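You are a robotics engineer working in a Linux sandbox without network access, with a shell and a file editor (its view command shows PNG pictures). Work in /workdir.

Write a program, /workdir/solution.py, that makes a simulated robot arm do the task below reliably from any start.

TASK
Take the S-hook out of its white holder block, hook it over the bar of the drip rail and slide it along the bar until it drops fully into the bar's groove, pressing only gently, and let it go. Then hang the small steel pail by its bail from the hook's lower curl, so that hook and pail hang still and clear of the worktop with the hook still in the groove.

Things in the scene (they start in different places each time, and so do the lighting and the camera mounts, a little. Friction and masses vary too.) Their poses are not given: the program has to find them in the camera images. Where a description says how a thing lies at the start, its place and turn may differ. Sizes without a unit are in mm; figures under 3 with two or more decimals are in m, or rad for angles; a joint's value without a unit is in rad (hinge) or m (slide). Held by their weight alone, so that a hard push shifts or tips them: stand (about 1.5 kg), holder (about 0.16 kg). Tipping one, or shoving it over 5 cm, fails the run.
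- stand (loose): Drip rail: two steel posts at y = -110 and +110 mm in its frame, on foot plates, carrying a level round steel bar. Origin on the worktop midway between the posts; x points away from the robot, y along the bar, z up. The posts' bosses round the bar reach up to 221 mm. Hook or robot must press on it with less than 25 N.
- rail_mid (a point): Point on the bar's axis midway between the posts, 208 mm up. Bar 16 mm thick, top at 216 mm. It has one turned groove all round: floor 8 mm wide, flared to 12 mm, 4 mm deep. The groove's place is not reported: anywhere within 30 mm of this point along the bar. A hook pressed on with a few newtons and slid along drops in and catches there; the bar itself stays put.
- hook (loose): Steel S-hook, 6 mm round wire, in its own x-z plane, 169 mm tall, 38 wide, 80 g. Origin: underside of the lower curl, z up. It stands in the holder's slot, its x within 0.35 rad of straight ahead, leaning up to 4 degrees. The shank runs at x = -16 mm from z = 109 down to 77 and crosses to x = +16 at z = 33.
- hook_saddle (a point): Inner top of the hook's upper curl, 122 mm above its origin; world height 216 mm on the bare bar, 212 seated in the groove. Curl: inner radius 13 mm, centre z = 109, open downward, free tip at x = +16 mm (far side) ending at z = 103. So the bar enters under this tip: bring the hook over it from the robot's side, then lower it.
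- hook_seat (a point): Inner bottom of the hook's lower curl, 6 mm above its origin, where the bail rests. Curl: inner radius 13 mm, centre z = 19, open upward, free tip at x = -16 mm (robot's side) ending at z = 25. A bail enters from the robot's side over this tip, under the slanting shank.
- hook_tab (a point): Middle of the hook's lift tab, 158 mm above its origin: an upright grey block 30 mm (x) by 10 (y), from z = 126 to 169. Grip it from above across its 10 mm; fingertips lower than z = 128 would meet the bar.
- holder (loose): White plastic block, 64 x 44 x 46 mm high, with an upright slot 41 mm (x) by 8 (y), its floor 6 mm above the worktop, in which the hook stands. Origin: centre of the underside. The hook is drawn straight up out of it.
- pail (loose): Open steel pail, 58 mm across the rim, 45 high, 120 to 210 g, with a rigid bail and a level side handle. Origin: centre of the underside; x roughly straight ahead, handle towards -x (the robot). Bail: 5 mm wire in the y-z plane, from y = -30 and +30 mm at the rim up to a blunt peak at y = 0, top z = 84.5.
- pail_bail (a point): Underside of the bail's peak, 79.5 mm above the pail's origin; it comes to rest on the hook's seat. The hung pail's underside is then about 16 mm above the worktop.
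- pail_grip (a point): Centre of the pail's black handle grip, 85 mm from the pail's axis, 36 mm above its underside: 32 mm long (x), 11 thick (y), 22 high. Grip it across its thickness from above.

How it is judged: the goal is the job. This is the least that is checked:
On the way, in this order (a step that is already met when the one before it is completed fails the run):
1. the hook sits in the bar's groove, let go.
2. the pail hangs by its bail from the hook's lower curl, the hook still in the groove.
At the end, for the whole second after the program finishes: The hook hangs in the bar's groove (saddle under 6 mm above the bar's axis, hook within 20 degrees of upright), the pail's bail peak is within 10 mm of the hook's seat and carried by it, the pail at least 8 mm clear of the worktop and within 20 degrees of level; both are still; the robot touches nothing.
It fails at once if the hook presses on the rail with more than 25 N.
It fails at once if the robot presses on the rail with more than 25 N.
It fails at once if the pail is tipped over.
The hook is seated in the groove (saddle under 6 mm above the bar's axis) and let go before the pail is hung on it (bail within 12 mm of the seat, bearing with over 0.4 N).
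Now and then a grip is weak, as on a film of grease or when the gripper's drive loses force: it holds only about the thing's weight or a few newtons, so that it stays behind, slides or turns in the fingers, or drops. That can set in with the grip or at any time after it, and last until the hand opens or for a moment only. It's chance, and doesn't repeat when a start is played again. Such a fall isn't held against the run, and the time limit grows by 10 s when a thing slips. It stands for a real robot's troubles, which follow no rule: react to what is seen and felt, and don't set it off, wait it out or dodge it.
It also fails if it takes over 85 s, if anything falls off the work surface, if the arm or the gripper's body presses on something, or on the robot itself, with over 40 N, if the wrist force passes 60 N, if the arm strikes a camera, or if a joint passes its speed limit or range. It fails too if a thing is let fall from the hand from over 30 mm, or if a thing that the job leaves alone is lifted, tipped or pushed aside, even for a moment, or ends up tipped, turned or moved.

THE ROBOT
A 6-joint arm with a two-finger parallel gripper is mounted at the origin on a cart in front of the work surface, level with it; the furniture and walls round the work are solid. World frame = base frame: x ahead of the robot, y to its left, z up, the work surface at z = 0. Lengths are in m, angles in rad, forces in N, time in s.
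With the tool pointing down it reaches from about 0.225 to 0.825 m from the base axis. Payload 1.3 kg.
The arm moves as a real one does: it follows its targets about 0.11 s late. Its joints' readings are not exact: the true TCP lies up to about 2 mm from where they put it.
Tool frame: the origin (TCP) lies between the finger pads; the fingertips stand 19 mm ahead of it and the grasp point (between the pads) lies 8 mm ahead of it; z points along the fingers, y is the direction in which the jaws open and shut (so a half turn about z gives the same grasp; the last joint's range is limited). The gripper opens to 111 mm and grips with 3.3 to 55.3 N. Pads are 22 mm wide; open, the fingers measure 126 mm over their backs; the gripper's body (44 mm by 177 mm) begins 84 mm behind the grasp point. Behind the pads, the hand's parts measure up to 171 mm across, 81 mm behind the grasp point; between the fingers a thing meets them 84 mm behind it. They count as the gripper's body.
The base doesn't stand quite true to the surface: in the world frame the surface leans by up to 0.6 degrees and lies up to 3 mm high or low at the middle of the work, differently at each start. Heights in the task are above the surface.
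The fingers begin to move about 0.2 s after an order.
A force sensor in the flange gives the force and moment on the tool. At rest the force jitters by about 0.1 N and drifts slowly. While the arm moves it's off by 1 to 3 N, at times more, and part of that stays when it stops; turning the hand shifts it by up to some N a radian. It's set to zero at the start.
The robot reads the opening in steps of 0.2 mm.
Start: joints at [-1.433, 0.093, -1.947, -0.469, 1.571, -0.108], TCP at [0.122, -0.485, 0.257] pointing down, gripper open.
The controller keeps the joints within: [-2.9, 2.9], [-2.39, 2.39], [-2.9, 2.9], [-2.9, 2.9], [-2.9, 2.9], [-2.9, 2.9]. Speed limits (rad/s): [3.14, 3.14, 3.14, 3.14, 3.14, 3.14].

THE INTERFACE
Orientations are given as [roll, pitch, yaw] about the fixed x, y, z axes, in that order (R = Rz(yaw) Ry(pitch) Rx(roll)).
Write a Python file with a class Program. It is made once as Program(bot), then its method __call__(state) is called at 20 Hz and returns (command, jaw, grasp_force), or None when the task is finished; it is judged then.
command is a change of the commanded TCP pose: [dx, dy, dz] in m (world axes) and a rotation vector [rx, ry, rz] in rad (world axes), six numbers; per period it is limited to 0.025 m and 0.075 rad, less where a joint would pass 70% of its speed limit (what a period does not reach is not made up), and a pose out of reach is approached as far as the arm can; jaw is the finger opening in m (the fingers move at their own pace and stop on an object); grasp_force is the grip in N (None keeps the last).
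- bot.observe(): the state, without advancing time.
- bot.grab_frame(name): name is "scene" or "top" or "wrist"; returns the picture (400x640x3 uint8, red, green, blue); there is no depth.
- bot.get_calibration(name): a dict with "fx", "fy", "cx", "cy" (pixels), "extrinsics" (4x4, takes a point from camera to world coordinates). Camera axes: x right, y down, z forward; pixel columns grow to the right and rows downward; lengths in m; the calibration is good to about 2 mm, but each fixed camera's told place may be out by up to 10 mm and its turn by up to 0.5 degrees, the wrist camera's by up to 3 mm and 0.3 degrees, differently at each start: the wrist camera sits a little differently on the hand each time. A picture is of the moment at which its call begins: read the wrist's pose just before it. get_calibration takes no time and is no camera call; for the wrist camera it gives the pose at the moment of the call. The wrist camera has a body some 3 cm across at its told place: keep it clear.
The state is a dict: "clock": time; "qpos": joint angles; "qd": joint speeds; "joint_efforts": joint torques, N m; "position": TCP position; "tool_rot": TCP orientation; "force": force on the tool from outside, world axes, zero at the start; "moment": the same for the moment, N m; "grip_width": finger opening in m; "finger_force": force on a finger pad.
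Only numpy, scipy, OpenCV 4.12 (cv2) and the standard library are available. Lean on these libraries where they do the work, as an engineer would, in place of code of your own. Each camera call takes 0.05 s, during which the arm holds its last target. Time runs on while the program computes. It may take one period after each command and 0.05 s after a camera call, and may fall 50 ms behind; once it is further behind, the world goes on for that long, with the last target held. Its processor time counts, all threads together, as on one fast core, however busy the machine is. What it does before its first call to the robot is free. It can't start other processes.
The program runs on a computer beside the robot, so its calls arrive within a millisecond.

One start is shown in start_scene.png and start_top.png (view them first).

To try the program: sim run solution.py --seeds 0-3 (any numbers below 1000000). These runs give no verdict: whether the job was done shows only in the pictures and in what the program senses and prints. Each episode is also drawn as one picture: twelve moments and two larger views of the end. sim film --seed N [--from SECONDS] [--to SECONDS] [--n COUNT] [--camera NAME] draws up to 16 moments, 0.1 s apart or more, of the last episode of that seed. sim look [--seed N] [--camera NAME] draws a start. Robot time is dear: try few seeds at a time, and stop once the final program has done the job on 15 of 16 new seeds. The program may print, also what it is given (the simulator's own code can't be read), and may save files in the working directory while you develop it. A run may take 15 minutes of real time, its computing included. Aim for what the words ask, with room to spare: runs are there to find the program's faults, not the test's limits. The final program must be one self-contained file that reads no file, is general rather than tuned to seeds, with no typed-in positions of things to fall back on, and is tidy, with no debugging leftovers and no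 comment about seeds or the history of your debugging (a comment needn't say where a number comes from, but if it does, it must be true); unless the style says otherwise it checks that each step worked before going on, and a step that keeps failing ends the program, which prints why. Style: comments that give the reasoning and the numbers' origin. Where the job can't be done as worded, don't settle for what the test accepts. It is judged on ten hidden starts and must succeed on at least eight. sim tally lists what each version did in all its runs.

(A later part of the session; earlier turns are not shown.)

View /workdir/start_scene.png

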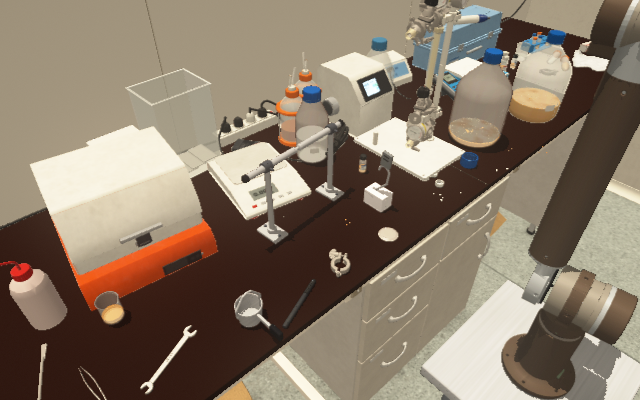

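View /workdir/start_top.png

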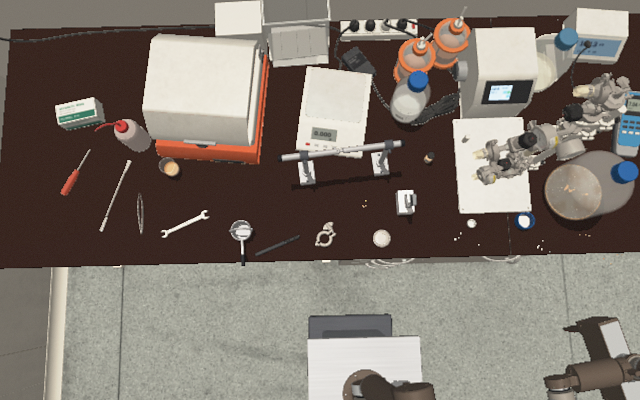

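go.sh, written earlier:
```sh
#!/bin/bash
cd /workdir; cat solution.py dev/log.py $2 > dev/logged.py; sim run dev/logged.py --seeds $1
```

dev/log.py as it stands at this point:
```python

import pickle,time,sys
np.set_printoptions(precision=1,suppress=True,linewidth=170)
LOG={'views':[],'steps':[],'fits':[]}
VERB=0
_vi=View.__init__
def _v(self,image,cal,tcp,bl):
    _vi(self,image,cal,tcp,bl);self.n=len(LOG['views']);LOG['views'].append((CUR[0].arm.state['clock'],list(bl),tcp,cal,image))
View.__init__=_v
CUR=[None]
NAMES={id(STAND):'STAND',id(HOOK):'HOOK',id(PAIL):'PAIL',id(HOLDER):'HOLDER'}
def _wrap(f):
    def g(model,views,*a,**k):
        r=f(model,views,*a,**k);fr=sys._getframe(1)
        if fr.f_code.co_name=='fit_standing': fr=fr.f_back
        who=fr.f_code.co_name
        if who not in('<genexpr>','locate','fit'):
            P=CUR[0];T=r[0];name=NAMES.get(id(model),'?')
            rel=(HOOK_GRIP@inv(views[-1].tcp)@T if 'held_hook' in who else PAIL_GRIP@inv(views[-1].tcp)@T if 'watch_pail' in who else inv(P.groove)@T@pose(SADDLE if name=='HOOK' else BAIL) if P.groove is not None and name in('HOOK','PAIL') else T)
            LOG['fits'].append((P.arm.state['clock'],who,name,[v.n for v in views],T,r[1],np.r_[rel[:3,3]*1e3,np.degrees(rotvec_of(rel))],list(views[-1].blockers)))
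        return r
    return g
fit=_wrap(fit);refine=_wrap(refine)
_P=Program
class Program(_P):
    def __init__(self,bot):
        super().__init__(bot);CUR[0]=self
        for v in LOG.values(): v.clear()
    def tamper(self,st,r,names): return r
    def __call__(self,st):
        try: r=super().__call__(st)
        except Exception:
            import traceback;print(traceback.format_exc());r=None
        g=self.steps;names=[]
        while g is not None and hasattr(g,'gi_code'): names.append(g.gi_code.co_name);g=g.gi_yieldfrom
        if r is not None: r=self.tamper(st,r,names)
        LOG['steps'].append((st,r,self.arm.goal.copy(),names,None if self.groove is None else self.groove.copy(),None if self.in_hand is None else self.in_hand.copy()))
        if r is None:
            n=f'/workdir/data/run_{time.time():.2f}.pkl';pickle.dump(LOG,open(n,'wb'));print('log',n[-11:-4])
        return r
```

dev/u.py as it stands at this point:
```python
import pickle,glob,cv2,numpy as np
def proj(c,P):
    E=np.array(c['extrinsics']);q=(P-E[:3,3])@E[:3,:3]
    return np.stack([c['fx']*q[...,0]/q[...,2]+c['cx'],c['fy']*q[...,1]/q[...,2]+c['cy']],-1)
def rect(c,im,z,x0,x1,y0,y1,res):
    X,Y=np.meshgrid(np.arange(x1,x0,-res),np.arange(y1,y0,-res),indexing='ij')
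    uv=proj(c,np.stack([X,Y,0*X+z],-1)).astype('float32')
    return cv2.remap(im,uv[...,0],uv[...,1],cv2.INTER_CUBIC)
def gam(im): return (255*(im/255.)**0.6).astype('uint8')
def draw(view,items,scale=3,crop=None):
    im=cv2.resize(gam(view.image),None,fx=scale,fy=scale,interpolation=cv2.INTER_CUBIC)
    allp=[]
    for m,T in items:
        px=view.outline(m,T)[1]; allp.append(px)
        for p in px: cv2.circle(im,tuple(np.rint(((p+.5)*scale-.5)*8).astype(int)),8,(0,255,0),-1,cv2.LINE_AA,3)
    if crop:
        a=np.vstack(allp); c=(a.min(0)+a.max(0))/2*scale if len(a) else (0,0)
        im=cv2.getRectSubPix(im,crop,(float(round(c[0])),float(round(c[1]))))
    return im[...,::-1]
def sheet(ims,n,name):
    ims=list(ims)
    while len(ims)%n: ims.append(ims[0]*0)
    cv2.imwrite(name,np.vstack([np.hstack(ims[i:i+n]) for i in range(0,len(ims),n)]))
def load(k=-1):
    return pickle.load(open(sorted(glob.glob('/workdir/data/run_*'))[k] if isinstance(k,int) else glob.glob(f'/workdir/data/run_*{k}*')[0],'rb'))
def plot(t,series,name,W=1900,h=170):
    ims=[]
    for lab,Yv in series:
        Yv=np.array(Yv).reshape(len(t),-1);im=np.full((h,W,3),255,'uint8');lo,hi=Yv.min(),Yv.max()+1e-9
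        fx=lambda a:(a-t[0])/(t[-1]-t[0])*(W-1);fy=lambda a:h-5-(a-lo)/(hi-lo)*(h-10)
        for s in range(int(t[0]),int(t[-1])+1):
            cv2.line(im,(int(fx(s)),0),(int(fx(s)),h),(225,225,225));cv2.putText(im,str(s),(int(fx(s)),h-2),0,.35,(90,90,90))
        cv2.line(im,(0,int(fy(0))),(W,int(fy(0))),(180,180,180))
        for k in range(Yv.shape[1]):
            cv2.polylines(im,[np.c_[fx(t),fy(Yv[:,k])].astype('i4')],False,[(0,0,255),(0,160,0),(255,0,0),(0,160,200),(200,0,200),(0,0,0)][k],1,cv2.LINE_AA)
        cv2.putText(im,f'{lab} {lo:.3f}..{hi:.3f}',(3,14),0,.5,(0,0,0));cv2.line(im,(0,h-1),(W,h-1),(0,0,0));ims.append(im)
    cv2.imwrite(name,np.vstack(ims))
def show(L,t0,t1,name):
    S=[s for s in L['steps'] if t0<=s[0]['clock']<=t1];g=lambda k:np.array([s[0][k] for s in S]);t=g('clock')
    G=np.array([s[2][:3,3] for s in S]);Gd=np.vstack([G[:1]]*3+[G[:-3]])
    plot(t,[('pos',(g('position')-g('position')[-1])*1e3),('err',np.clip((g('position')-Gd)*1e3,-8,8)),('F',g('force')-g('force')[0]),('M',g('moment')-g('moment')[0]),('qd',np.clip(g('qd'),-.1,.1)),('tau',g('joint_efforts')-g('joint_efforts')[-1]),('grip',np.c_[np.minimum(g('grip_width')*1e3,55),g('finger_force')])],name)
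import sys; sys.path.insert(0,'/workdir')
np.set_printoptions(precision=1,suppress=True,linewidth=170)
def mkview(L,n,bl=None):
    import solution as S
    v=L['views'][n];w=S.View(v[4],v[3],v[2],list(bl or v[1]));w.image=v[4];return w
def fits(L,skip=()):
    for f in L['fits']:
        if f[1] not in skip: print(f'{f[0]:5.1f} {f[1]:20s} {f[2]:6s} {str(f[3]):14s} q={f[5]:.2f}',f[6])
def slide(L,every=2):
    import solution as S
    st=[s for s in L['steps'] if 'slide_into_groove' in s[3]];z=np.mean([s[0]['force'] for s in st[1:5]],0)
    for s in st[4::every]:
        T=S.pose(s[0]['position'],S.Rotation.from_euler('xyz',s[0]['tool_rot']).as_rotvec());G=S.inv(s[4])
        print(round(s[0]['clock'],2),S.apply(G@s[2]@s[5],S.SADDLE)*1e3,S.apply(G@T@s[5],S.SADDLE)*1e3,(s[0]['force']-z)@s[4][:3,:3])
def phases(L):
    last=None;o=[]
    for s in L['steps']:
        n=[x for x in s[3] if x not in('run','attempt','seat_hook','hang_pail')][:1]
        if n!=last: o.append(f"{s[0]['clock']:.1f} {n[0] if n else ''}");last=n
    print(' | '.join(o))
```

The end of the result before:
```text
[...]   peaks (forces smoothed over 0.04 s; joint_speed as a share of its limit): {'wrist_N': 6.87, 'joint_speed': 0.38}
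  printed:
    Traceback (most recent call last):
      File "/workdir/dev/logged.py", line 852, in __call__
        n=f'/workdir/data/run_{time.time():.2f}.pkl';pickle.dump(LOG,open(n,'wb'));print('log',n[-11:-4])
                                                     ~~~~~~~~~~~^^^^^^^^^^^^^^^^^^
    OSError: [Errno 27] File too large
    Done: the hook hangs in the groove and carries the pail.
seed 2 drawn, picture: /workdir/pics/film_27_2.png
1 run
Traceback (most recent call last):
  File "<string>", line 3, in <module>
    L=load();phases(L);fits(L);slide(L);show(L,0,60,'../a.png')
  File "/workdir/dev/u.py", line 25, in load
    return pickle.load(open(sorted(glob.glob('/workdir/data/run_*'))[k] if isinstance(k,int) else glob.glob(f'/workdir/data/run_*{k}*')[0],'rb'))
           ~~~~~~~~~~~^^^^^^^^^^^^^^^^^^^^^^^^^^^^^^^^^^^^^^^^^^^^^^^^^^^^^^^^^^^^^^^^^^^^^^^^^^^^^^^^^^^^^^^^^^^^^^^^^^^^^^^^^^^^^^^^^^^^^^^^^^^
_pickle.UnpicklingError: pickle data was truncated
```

```bash
cd /workdir; ls -la data/run*; rm $(ls data/run_* | tail -1); python3 - <<'E'
s=open('dev/log.py').read()
s=s.replace("            n=f'/workdir","            LOG['views']=[(*v[:4],cv2.imencode('.jpg',v[4],[cv2.IMWRITE_JPEG_QUALITY,97,cv2.IMWRITE_JPEG_SAMPLING_FACTOR,cv2.IMWRITE_JPEG_SAMPLING_FACTOR_444])[1]) for v in LOG['views']]\n            n=f'/workdir")
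open('dev/log.py','w').write(s)
s=open('dev/u.py').read()
s=s.replace("w=S.View(v[4],v[3],v[2],list(bl or v[1]));w.image=v[4]","im=cv2.imdecode(v[4],1);w=S.View(im,v[3],v[2],list(bl or v[1]));w.image=im")
open('dev/u.py','w').write(s)
E
dev/go.sh 3; cd dev; python3 -c "
from u import *
L=load();phases(L);fits(L);slide(L);show(L,0,60,'../a.png')"
```

View /workdir/pics/film_27_2.png

View /workdir/a.png

```text
-rw-r--r-- 1 agent agent      890 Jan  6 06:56 data/run_1799218566.49.pkl
-rw-r--r-- 1 agent agent 15769207 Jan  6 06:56 data/run_1799218616.78.pkl
-rw-r--r-- 1 agent agent 67108864 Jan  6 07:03 data/run_1799219005.20.pkl
seed 3: ran (39.77 s, 0.82 s of it while the program computed)
  peaks (forces smoothed over 0.04 s; joint_speed as a share of its limit): {'wrist_N': 3.45, 'joint_speed': 0.34}
  printed:
    Done: the hook hangs in the groove and carries the pail.
    log 9124.51
seed 3 drawn, picture: /workdir/pics/film_28_3.png
1 run
0.0 survey | 3.9 find_hook_in_holder | 4.9 grasp_hook | 7.7 draw_hook | 9.2 hook_over_bar | 12.8 slide_into_groove | 15.9 let_go_of_hook | 18.0 grasp_pail | 22.2 carry_pail | 26.8 thread_bail | 30.8 let_go_of_pail | 32.3 wait_until_still | 38.3 
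  3.9 survey               STAND  [2]            q=0.77 [609.8  65.2   0.7   0.1  -0.4   0.9]
  3.9 measure_rail         STAND  [2]            q=0.77 [609.9  65.2   1.1   0.2  -0.5   1. ]
  3.9 measure_rail         STAND  [2]            q=0.77 [609.9  65.2   1.1   0.3  -0.5   1. ]
  4.9 find_hook_in_holder  HOLDER [3]            q=0.88 [ 480.7 -180.9   -1.9    0.     0.     9.1]
  4.9 find_hook_in_holder  HOOK   [3]            q=0.63 [-144.5 -220.8  -81.6    0.7   -5.9    7.7]
  6.1 grasp_hook           HOOK   [3, 4]         q=0.57 [-144.6 -221.7  -82.7    0.5   -5.5    7. ]
  8.5 measure_held_hook    HOOK   [5]            q=0.39 [ 0.2 -0.4  0.   0.  -0.2 -0.1]
  8.5 measure_held_hook    HOOK   [5]            q=0.36 [ 5.5 -0.  -0.2  0.  -2.6 -0. ]
 10.9 measure_rail         STAND  [2, 6]         q=0.74 [610.7  65.3  -1.    0.4  -0.4   1. ]
 10.9 measure_rail         STAND  [2]            q=0.78 [609.9  65.2   0.8   0.4  -0.5   1. ]
 10.9 measure_held_hook    HOOK   [6]            q=0.48 [ 1.9  0.3  0.   0.3 -0.8 -0.1]
 10.9 measure_held_hook    HOOK   [6]            q=0.48 [ 2.7  0.3 -2.1  0.1 -1.5 -0.1]
 18.0 measure_rail         STAND  [2, 6, 7]      q=0.73 [610.4  64.8  -1.2   0.4  -0.4   1.1]
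 18.0 measure_rail         STAND  [2]            q=0.78 [609.9  65.2   0.7   0.4  -0.4   1. ]
 18.0 let_go_of_hook       HOOK   [7]            q=0.58 [ 1.2  1.3  2.1  0.4  1.4 -0.3]
 19.6 grasp_pail           PAIL   [8]            q=0.63 [-165.9  324.8 -126.9   -0.4    0.4    0.5]
 20.6 grasp_pail           PAIL   [8, 9]         q=0.61 [-165.5  325.  -127.1   -0.4    0.4    0.6]
 22.2 grasp_pail           PAIL   [10]           q=0.56 [-165.3  324.9 -127.3   -0.3    0.3    0.8]
 22.3 watch_pail           PAIL   [11]           q=0.57 [ 0.2  0.1 -1.   0.   0.   0.2]
 22.4 watch_pail           PAIL   [12]           q=0.57 [ 0.2  0.1 -0.9  0.1 -0.   0.2]
 22.5 watch_pail           PAIL   [13]           q=0.57 [ 0.2  0.  -0.9  0.  -0.   0.2]
 22.6 watch_pail           PAIL   [14]           q=0.57 [ 0.1  0.  -1.1  0.1  0.1  0.2]
 22.7 watch_pail           PAIL   [15]           q=0.57 [ 0.1  0.  -1.1  0.1  0.1  0.2]
 22.8 watch_pail           PAIL   [16]           q=0.55 [ 0.1  0.  -1.2  0.   0.2  0.2]
 22.9 watch_pail           PAIL   [17]           q=0.56 [ 0.1  0.1 -1.2  0.   0.1  0.2]
 23.0 watch_pail           PAIL   [18]           q=0.56 [ 0.  -0.  -1.1  0.   0.2  0.2]
 23.1 watch_pail           PAIL   [19]           q=0.54 [ 0.1  0.  -1.1  0.1  0.2  0.2]
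 23.2 watch_pail           PAIL   [20]           q=0.57 [ 0.1  0.1 -1.1  0.1  0.1  0.3]
 23.3 watch_pail           PAIL   [21]           q=0.55 [ 0.1 -0.  -1.2  0.1  0.2  0.1]
 23.4 watch_pail           PAIL   [22]           q=0.56 [ 0.1  0.  -1.2  0.1  0.2  0.2]
 23.5 watch_pail           PAIL   [23]           q=0.56 [ 0.1  0.  -1.2  0.   0.1  0.2]
 23.6 watch_pail           PAIL   [24]           q=0.55 [ 0.1  0.  -1.1  0.1  0.1  0.3]
 23.7 watch_pail           PAIL   [25]           q=0.57 [ 0.1 -0.  -1.1  0.1  0.1  0.3]
 23.8 watch_pail           PAIL   [26]           q=0.54 [ 0.   0.  -1.1  0.   0.1  0.3]
 23.9 watch_pail           PAIL   [27]           q=0.56 [ 0.   0.  -1.   0.   0.1  0.2]
 24.0 watch_pail           PAIL   [28]           q=0.55 [ 0.1  0.  -0.9  0.1  0.   0.3]
 24.1 watch_pail           PAIL   [29]           q=0.54 [-0.  -0.1 -0.8  0.   0.   0.3]
 24.2 watch_pail           PAIL   [30]           q=0.56 [ 0.1  0.  -0.9  0.1 -0.   0.3]
 24.3 watch_pail           PAIL   [31]           q=0.57 [ 0.  -0.  -1.1  0.   0.1  0.3]
 24.4 watch_pail           PAIL   [32]           q=0.54 [ 0.   0.  -1.1  0.1  0.1  0.2]
 24.5 watch_pail           PAIL   [33]           q=0.52 [ 0.1 -0.  -1.1  0.1  0.1  0.3]
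 24.6 watch_pail           PAIL   [34]           q=0.55 [ 0.1 -0.  -1.1  0.   0.1  0.2]
 24.7 watch_pail           PAIL   [35]           q=0.53 [ 0.2 -0.  -1.   0.1  0.   0.3]
 24.8 watch_pail           PAIL   [36]           q=0.54 [ 0.  -0.  -1.2  0.   0.2  0.2]
 24.9 watch_pail           PAIL   [37]           q=0.54 [ 0.1 -0.  -1.1  0.1  0.   0.2]
 25.0 watch_pail           PAIL   [38]           q=0.54 [ 0.1  0.  -1.2  0.1  0.2  0.3]
 25.1 watch_pail           PAIL   [39]           q=0.53 [ 0.1  0.  -1.3  0.1  0.1  0.3]
 25.2 watch_pail           PAIL   [40]           q=0.55 [ 0.1  0.  -1.3  0.   0.2  0.3]
 25.3 watch_pail           PAIL   [41]           q=0.58 [ 0.  -0.  -1.2  0.   0.1  0.2]
 25.4 watch_pail           PAIL   [42]           q=0.56 [ 0.1  0.  -1.2  0.1  0.2  0.2]
 25.5 watch_pail           PAIL   [43]           q=0.56 [ 0.1  0.1 -1.3  0.   0.2  0.3]
 25.6 watch_pail           PAIL   [44]           q=0.57 [ 0.1  0.1 -1.3  0.1  0.1  0.2]
 25.7 watch_pail           PAIL   [45]           q=0.55 [ 0.1  0.1 -1.3  0.1  0.2  0.3]
 25.8 watch_pail           PAIL   [46]           q=0.56 [ 0.1  0.  -1.2  0.1  0.2  0.3]
 25.9 watch_pail           PAIL   [47]           q=0.55 [ 0.1  0.1 -1.2  0.   0.1  0.3]
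 26.0 watch_pail           PAIL   [48]           q=0.57 [ 0.   0.  -1.2  0.1  0.2  0.3]
 26.1 watch_pail           PAIL   [49]           q=0.56 [ 0.1  0.  -1.1  0.   0.1  0.3]
 26.2 watch_pail           PAIL   [50]           q=0.56 [ 0.1  0.  -1.1  0.1  0.2  0.2]
 26.3 watch_pail           PAIL   [51]           q=0.56 [ 0.1  0.1 -1.1  0.1  0.2  0.3]
 26.4 watch_pail           PAIL   [52]           q=0.56 [ 0.1  0.1 -1.2  0.   0.1  0.3]
 26.5 watch_pail           PAIL   [53]           q=0.58 [ 0.1  0.1 -1.2  0.   0.1  0.2]
 26.6 watch_pail           PAIL   [54]           q=0.56 [ 0.1  0.1 -1.2  0.1  0.2  0.2]
 26.7 watch_pail           PAIL   [55]           q=0.56 [ 0.   0.  -1.2  0.   0.2  0.2]
 26.8 watch_pail           PAIL   [56]           q=0.56 [ 0.1  0.1 -1.2  0.   0.1  0.2]
 27.1 watch_pail           PAIL   [57]           q=0.57 [ 0.1  0.1 -1.3  0.   0.2  0.3]
 27.1 thread_bail          HOOK   [57]           q=0.43 [1.3 1.3 2.1 0.5 0.3 0.6]
 27.2 watch_pail           PAIL   [58]           q=0.57 [ 0.1  0.1 -1.2  0.   0.1  0.3]
 27.4 watch_pail           PAIL   [59]           q=0.56 [ 0.1  0.  -1.3  0.   0.1  0.2]
 27.4 watch_pail           PAIL   [60]           q=0.56 [ 0.1  0.  -1.2  0.   0.1  0.2]
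 27.6 watch_pail           PAIL   [61]           q=0.55 [ 0.1  0.1 -1.2  0.   0.1  0.3]
 27.6 watch_pail           PAIL   [62]           q=0.56 [ 0.3  0.1 -1.1  0.  -0.1  0.3]
 27.8 watch_pail           PAIL   [63]           q=0.55 [ 0.2  0.1 -1.2  0.  -0.   0.3]
 27.9 watch_pail           PAIL   [64]           q=0.54 [ 0.2  0.1 -1.1  0.  -0.1  0.3]
 27.9 watch_pail           PAIL   [65]           q=0.55 [ 0.1  0.  -1.2  0.1  0.1  0.3]
 28.1 watch_pail           PAIL   [66]           q=0.55 [ 0.1  0.1 -1.3  0.   0.3  0.3]
 28.1 watch_pail           PAIL   [67]           q=0.54 [ 0.   0.1 -1.3  0.1  0.3  0.3]
 28.2 watch_pail           PAIL   [68]           q=0.55 [ 0.1  0.1 -1.4  0.1  0.3  0.3]
 28.4 watch_pail           PAIL   [69]           q=0.54 [ 0.   0.1 -1.5  0.1  0.4  0.3]
 28.4 watch_pail           PAIL   [70]           q=0.53 [ 0.   0.1 -1.6  0.1  0.5  0.3]
 28.6 watch_pail           PAIL   [71]           q=0.53 [ 0.   0.2 -1.7  0.1  0.5  0.3]
 28.6 watch_pail           PAIL   [72]           q=0.52 [ 0.2  0.1 -1.5  0.1  0.3  0.3]
 28.8 watch_pail           PAIL   [73]           q=0.51 [ 0.1  0.2 -1.6  0.1  0.5  0.4]
 28.9 watch_pail           PAIL   [74]           q=0.51 [ 0.   0.2 -1.6  0.1  0.5  0.4]
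 28.9 watch_pail           PAIL   [75]           q=0.49 [ 0.3  0.1 -1.   0.1  0.1  0.3]
 29.1 watch_pail           PAIL   [76]           q=0.46 [-0.  -0.  -0.8  0.1  0.5  0.3]
 29.1 watch_pail           PAIL   [77]           q=0.46 [ 0.2  0.  -1.   0.1  0.2  0.3]
 29.2 watch_pail           PAIL   [78]           q=0.47 [ 0.1  0.  -1.1  0.1  0.2  0.3]
 29.4 watch_pail           PAIL   [79]           q=0.48 [ 0.1  0.  -1.2  0.1  0.3  0.3]
 29.4 watch_pail           PAIL   [80]           q=0.47 [ 0.1  0.  -1.1  0.1  0.2  0.2]
 29.6 watch_pail           PAIL   [81]           q=0.48 [ 0.2  0.  -0.9  0.1  0.1  0.3]
 29.6 watch_pail           PAIL   [82]           q=0.48 [ 0.3  0.  -1.   0.1  0.1  0.2]
 29.8 watch_pail           PAIL   [83]           q=0.49 [ 0.4  0.1 -0.2  0.1 -0.3  0.3]
 29.9 watch_pail           PAIL   [84]           q=0.50 [ 0.1  0.  -1.1  0.1  0.3  0.3]
 29.9 watch_pail           PAIL   [85]           q=0.49 [ 0.   0.  -0.9  0.1  0.4  0.3]
 30.1 watch_pail           PAIL   [86]           q=0.51 [-0.  -0.  -0.7  0.1  0.4  0.2]
 30.1 watch_pail           PAIL   [87]           q=0.52 [-0.1 -0.  -0.9  0.1  0.6  0.3]
 32.3 wait_until_still     PAIL   [88]           q=0.56 [   2.1    1.3 -107.3    1.4    1.7    1.4]
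 32.5 wait_until_still     PAIL   [89]           q=0.56 [   1.5    1.1 -106.3    1.6    1.8    1.5]
 32.7 wait_until_still     PAIL   [90]           q=0.56 [   1.3    1.  -105.7    1.7    1.9    1.5]
 32.9 wait_until_still     PAIL   [91]           q=0.57 [   0.8    1.6 -105.8    0.8    1.2    1.5]
 33.1 wait_until_still     PAIL   [92]           q=0.57 [   1.2    1.  -105.5    1.5    1.9    1.5]
 33.3 wait_until_still     PAIL   [93]           q=0.57 [   1.1    1.  -105.4    1.6    1.9    1.6]
 33.5 wait_until_still     PAIL   [94]           q=0.56 [   1.     1.  -105.5    1.6    1.7    1.6]
 33.7 wait_until_still     PAIL   [95]           q=0.57 [   1.1    1.  -105.4    1.6    2.     1.6]
 33.9 wait_until_still     PAIL   [96]           q=0.57 [   1.1    1.  -105.4    1.5    1.9    1.5]
 34.1 wait_until_still     PAIL   [97]           q=0.57 [   0.8    1.3 -105.8    1.2    1.2    1.4]
 34.3 wait_until_still     PAIL   [98]           q=0.58 [   1.     1.3 -105.7    1.2    1.5    1.6]
 34.5 wait_until_still     PAIL   [99]           q=0.57 [   1.2    1.  -105.5    1.6    1.9    1.6]
 34.7 wait_until_still     PAIL   [100]          q=0.57 [   1.1    1.  -105.4    1.6    2.     1.6]
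 34.9 wait_until_still     PAIL   [101]          q=0.56 [   1.1    1.  -105.4    1.7    1.9    1.6]
 35.1 wait_until_still     PAIL   [102]          q=0.57 [   1.1    1.  -105.3    1.6    2.     1.6]
 35.3 wait_until_still     PAIL   [103]          q=0.57 [   1.     1.1 -105.5    1.5    1.7    1.6]
 35.5 wait_until_still     PAIL   [104]          q=0.56 [   1.1    1.  -105.4    1.6    1.9    1.6]
 35.7 wait_until_still     PAIL   [105]          q=0.57 [   1.1    1.  -105.4    1.6    1.9    1.5]
 35.9 wait_until_still     PAIL   [106]          q=0.57 [   0.9    1.1 -105.5    1.4    1.6    1.5]
 36.1 wait_until_still     PAIL   [107]          q=0.57 [   1.1    1.  -105.4    1.7    2.     1.5]
 36.3 wait_until_still     PAIL   [108]          q=0.57 [   0.9    1.1 -105.6    1.5    1.6    1.5]
 36.5 wait_until_still     PAIL   [109]          q=0.56 [   1.2    1.  -105.4    1.6    2.     1.6]
 36.7 wait_until_still     PAIL   [110]          q=0.57 [   1.     1.1 -105.6    1.5    1.6    1.5]
 36.9 wait_until_still     PAIL   [111]          q=0.57 [   1.1    1.  -105.4    1.7    1.9    1.6]
 37.1 wait_until_still     PAIL   [112]          q=0.56 [   1.1    1.  -105.4    1.6    1.8    1.5]
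 37.3 wait_until_still     PAIL   [113]          q=0.58 [   1.1    1.1 -105.4    1.5    1.9    1.6]
 37.5 wait_until_still     PAIL   [114]          q=0.57 [   1.     1.1 -105.5    1.5    1.7    1.5]
 37.7 wait_until_still     PAIL   [115]          q=0.57 [   1.1    1.  -105.4    1.6    1.9    1.6]
 37.9 wait_until_still     PAIL   [116]          q=0.57 [   1.1    1.  -105.3    1.7    2.     1.6]
 38.1 wait_until_still     PAIL   [117]          q=0.58 [   1.     1.2 -105.6    1.3    1.7    1.5]
12.98 [ -0.  -19.8  12.7] [  0.1 -20.3  13.2] [ 0.1 -0.   0.1]
13.08 [ -0.  -19.4  12.1] [  0.1 -20.2  13.1] [-0.1 -0.1 -0. ]
13.18 [ -0.  -19.   11.6] [  0.1 -19.6  12.9] [-0.2 -0.   0.1]
13.28 [ -0.  -18.6  11. ] [  0.  -19.1  11.9] [-0.3 -0.7  0.2]
13.38 [ -0.  -18.2  10.4] [  0.  -18.7  11.2] [ 0.1 -0.3  0.1]
13.48 [ -0.  -17.8   9.9] [  0.1 -18.4  10.7] [ 0.2 -0.2  0.2]
13.58 [  0.  -17.4   9.3] [  0.1 -18.   10.2] [-0.2 -0.1 -0.4]
13.68 [ -0.  -17.    8.7] [  0.1 -17.7   9.6] [ 0.2 -0.1  0.2]
13.78 [ -0.  -16.6   8.2] [  0.1 -17.3   9. ] [-0.3 -0.4  0.4]
13.88 [ -0.  -15.9   7.9] [  0.2 -17.3   8.9] [-0.7 -0.1  1.2]
13.98 [ -0.  -14.9   7.8] [  0.2 -17.3   8.8] [-1.4 -0.3  1.9]
14.08 [ -0.  -13.9   7.9] [  0.2 -17.3   8.8] [-1.8 -0.2  2.4]
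14.18 [ -0.  -12.9   8.1] [  0.3 -17.3   8.7] [-2.1 -0.2  2.9]
14.28 [ -0.  -11.9   8.4] [  0.3 -17.3   8.7] [-1.8 -0.3  3. ]
14.38 [ -0.  -10.9   8.7] [  0.3 -17.1   8.7] [-1.2 -1.8  2.7]
14.48 [-0.  -9.9  8.8] [  0.5 -14.9   8.8] [-0.6 -1.5  2.2]
14.58 [-0.  -8.9  9. ] [  0.5 -13.    8.9] [-0.7 -2.   2.8]
14.68 [ 0.  -7.9  9.1] [  0.3 -10.6   8.7] [-0.5 -1.6  2.4]
14.78 [-0.  -6.9  9.3] [ 0.  -9.3  8.7] [-0.4 -2.2  2.7]
14.88 [-0.  -5.9  9.6] [-0.2 -8.2  8.6] [-0.4 -2.2  3.4]
14.98 [-0.  -4.9  9.6] [-0.5 -7.2  8.6] [ 0.1 -2.4  3.6]
15.08 [-0.  -3.4  7. ] [-2.3 -1.2  6. ] [-1.  -0.8 -1. ]
15.18 [-0.  -1.4  6.6] [-1.4  2.8  7. ] [0.  0.  1.2]
15.28 [ 0. -0.  6.] [-1.2  2.4  6. ] [-0.7 -1.  -0.1]
15.38 [-0.   0.   5.4] [-0.1  2.4  6.6] [ 0.1 -0.3  0.2]
15.48 [-0.   0.   4.8] [0.4 2.3 6.4] [ 0.  -0.2 -0.1]
15.58 [-0.  -0.   4.2] [1.  2.3 6.5] [-0.1  0.  -0.2]
15.68 [-0.   0.   3.7] [0.8 2.1 5.7] [ 0.3 -0.2  0.2]
15.78 [-0.  -0.   3.3] [0.5 1.6 4.8] [ 0.3 -0.1  1. ]
```

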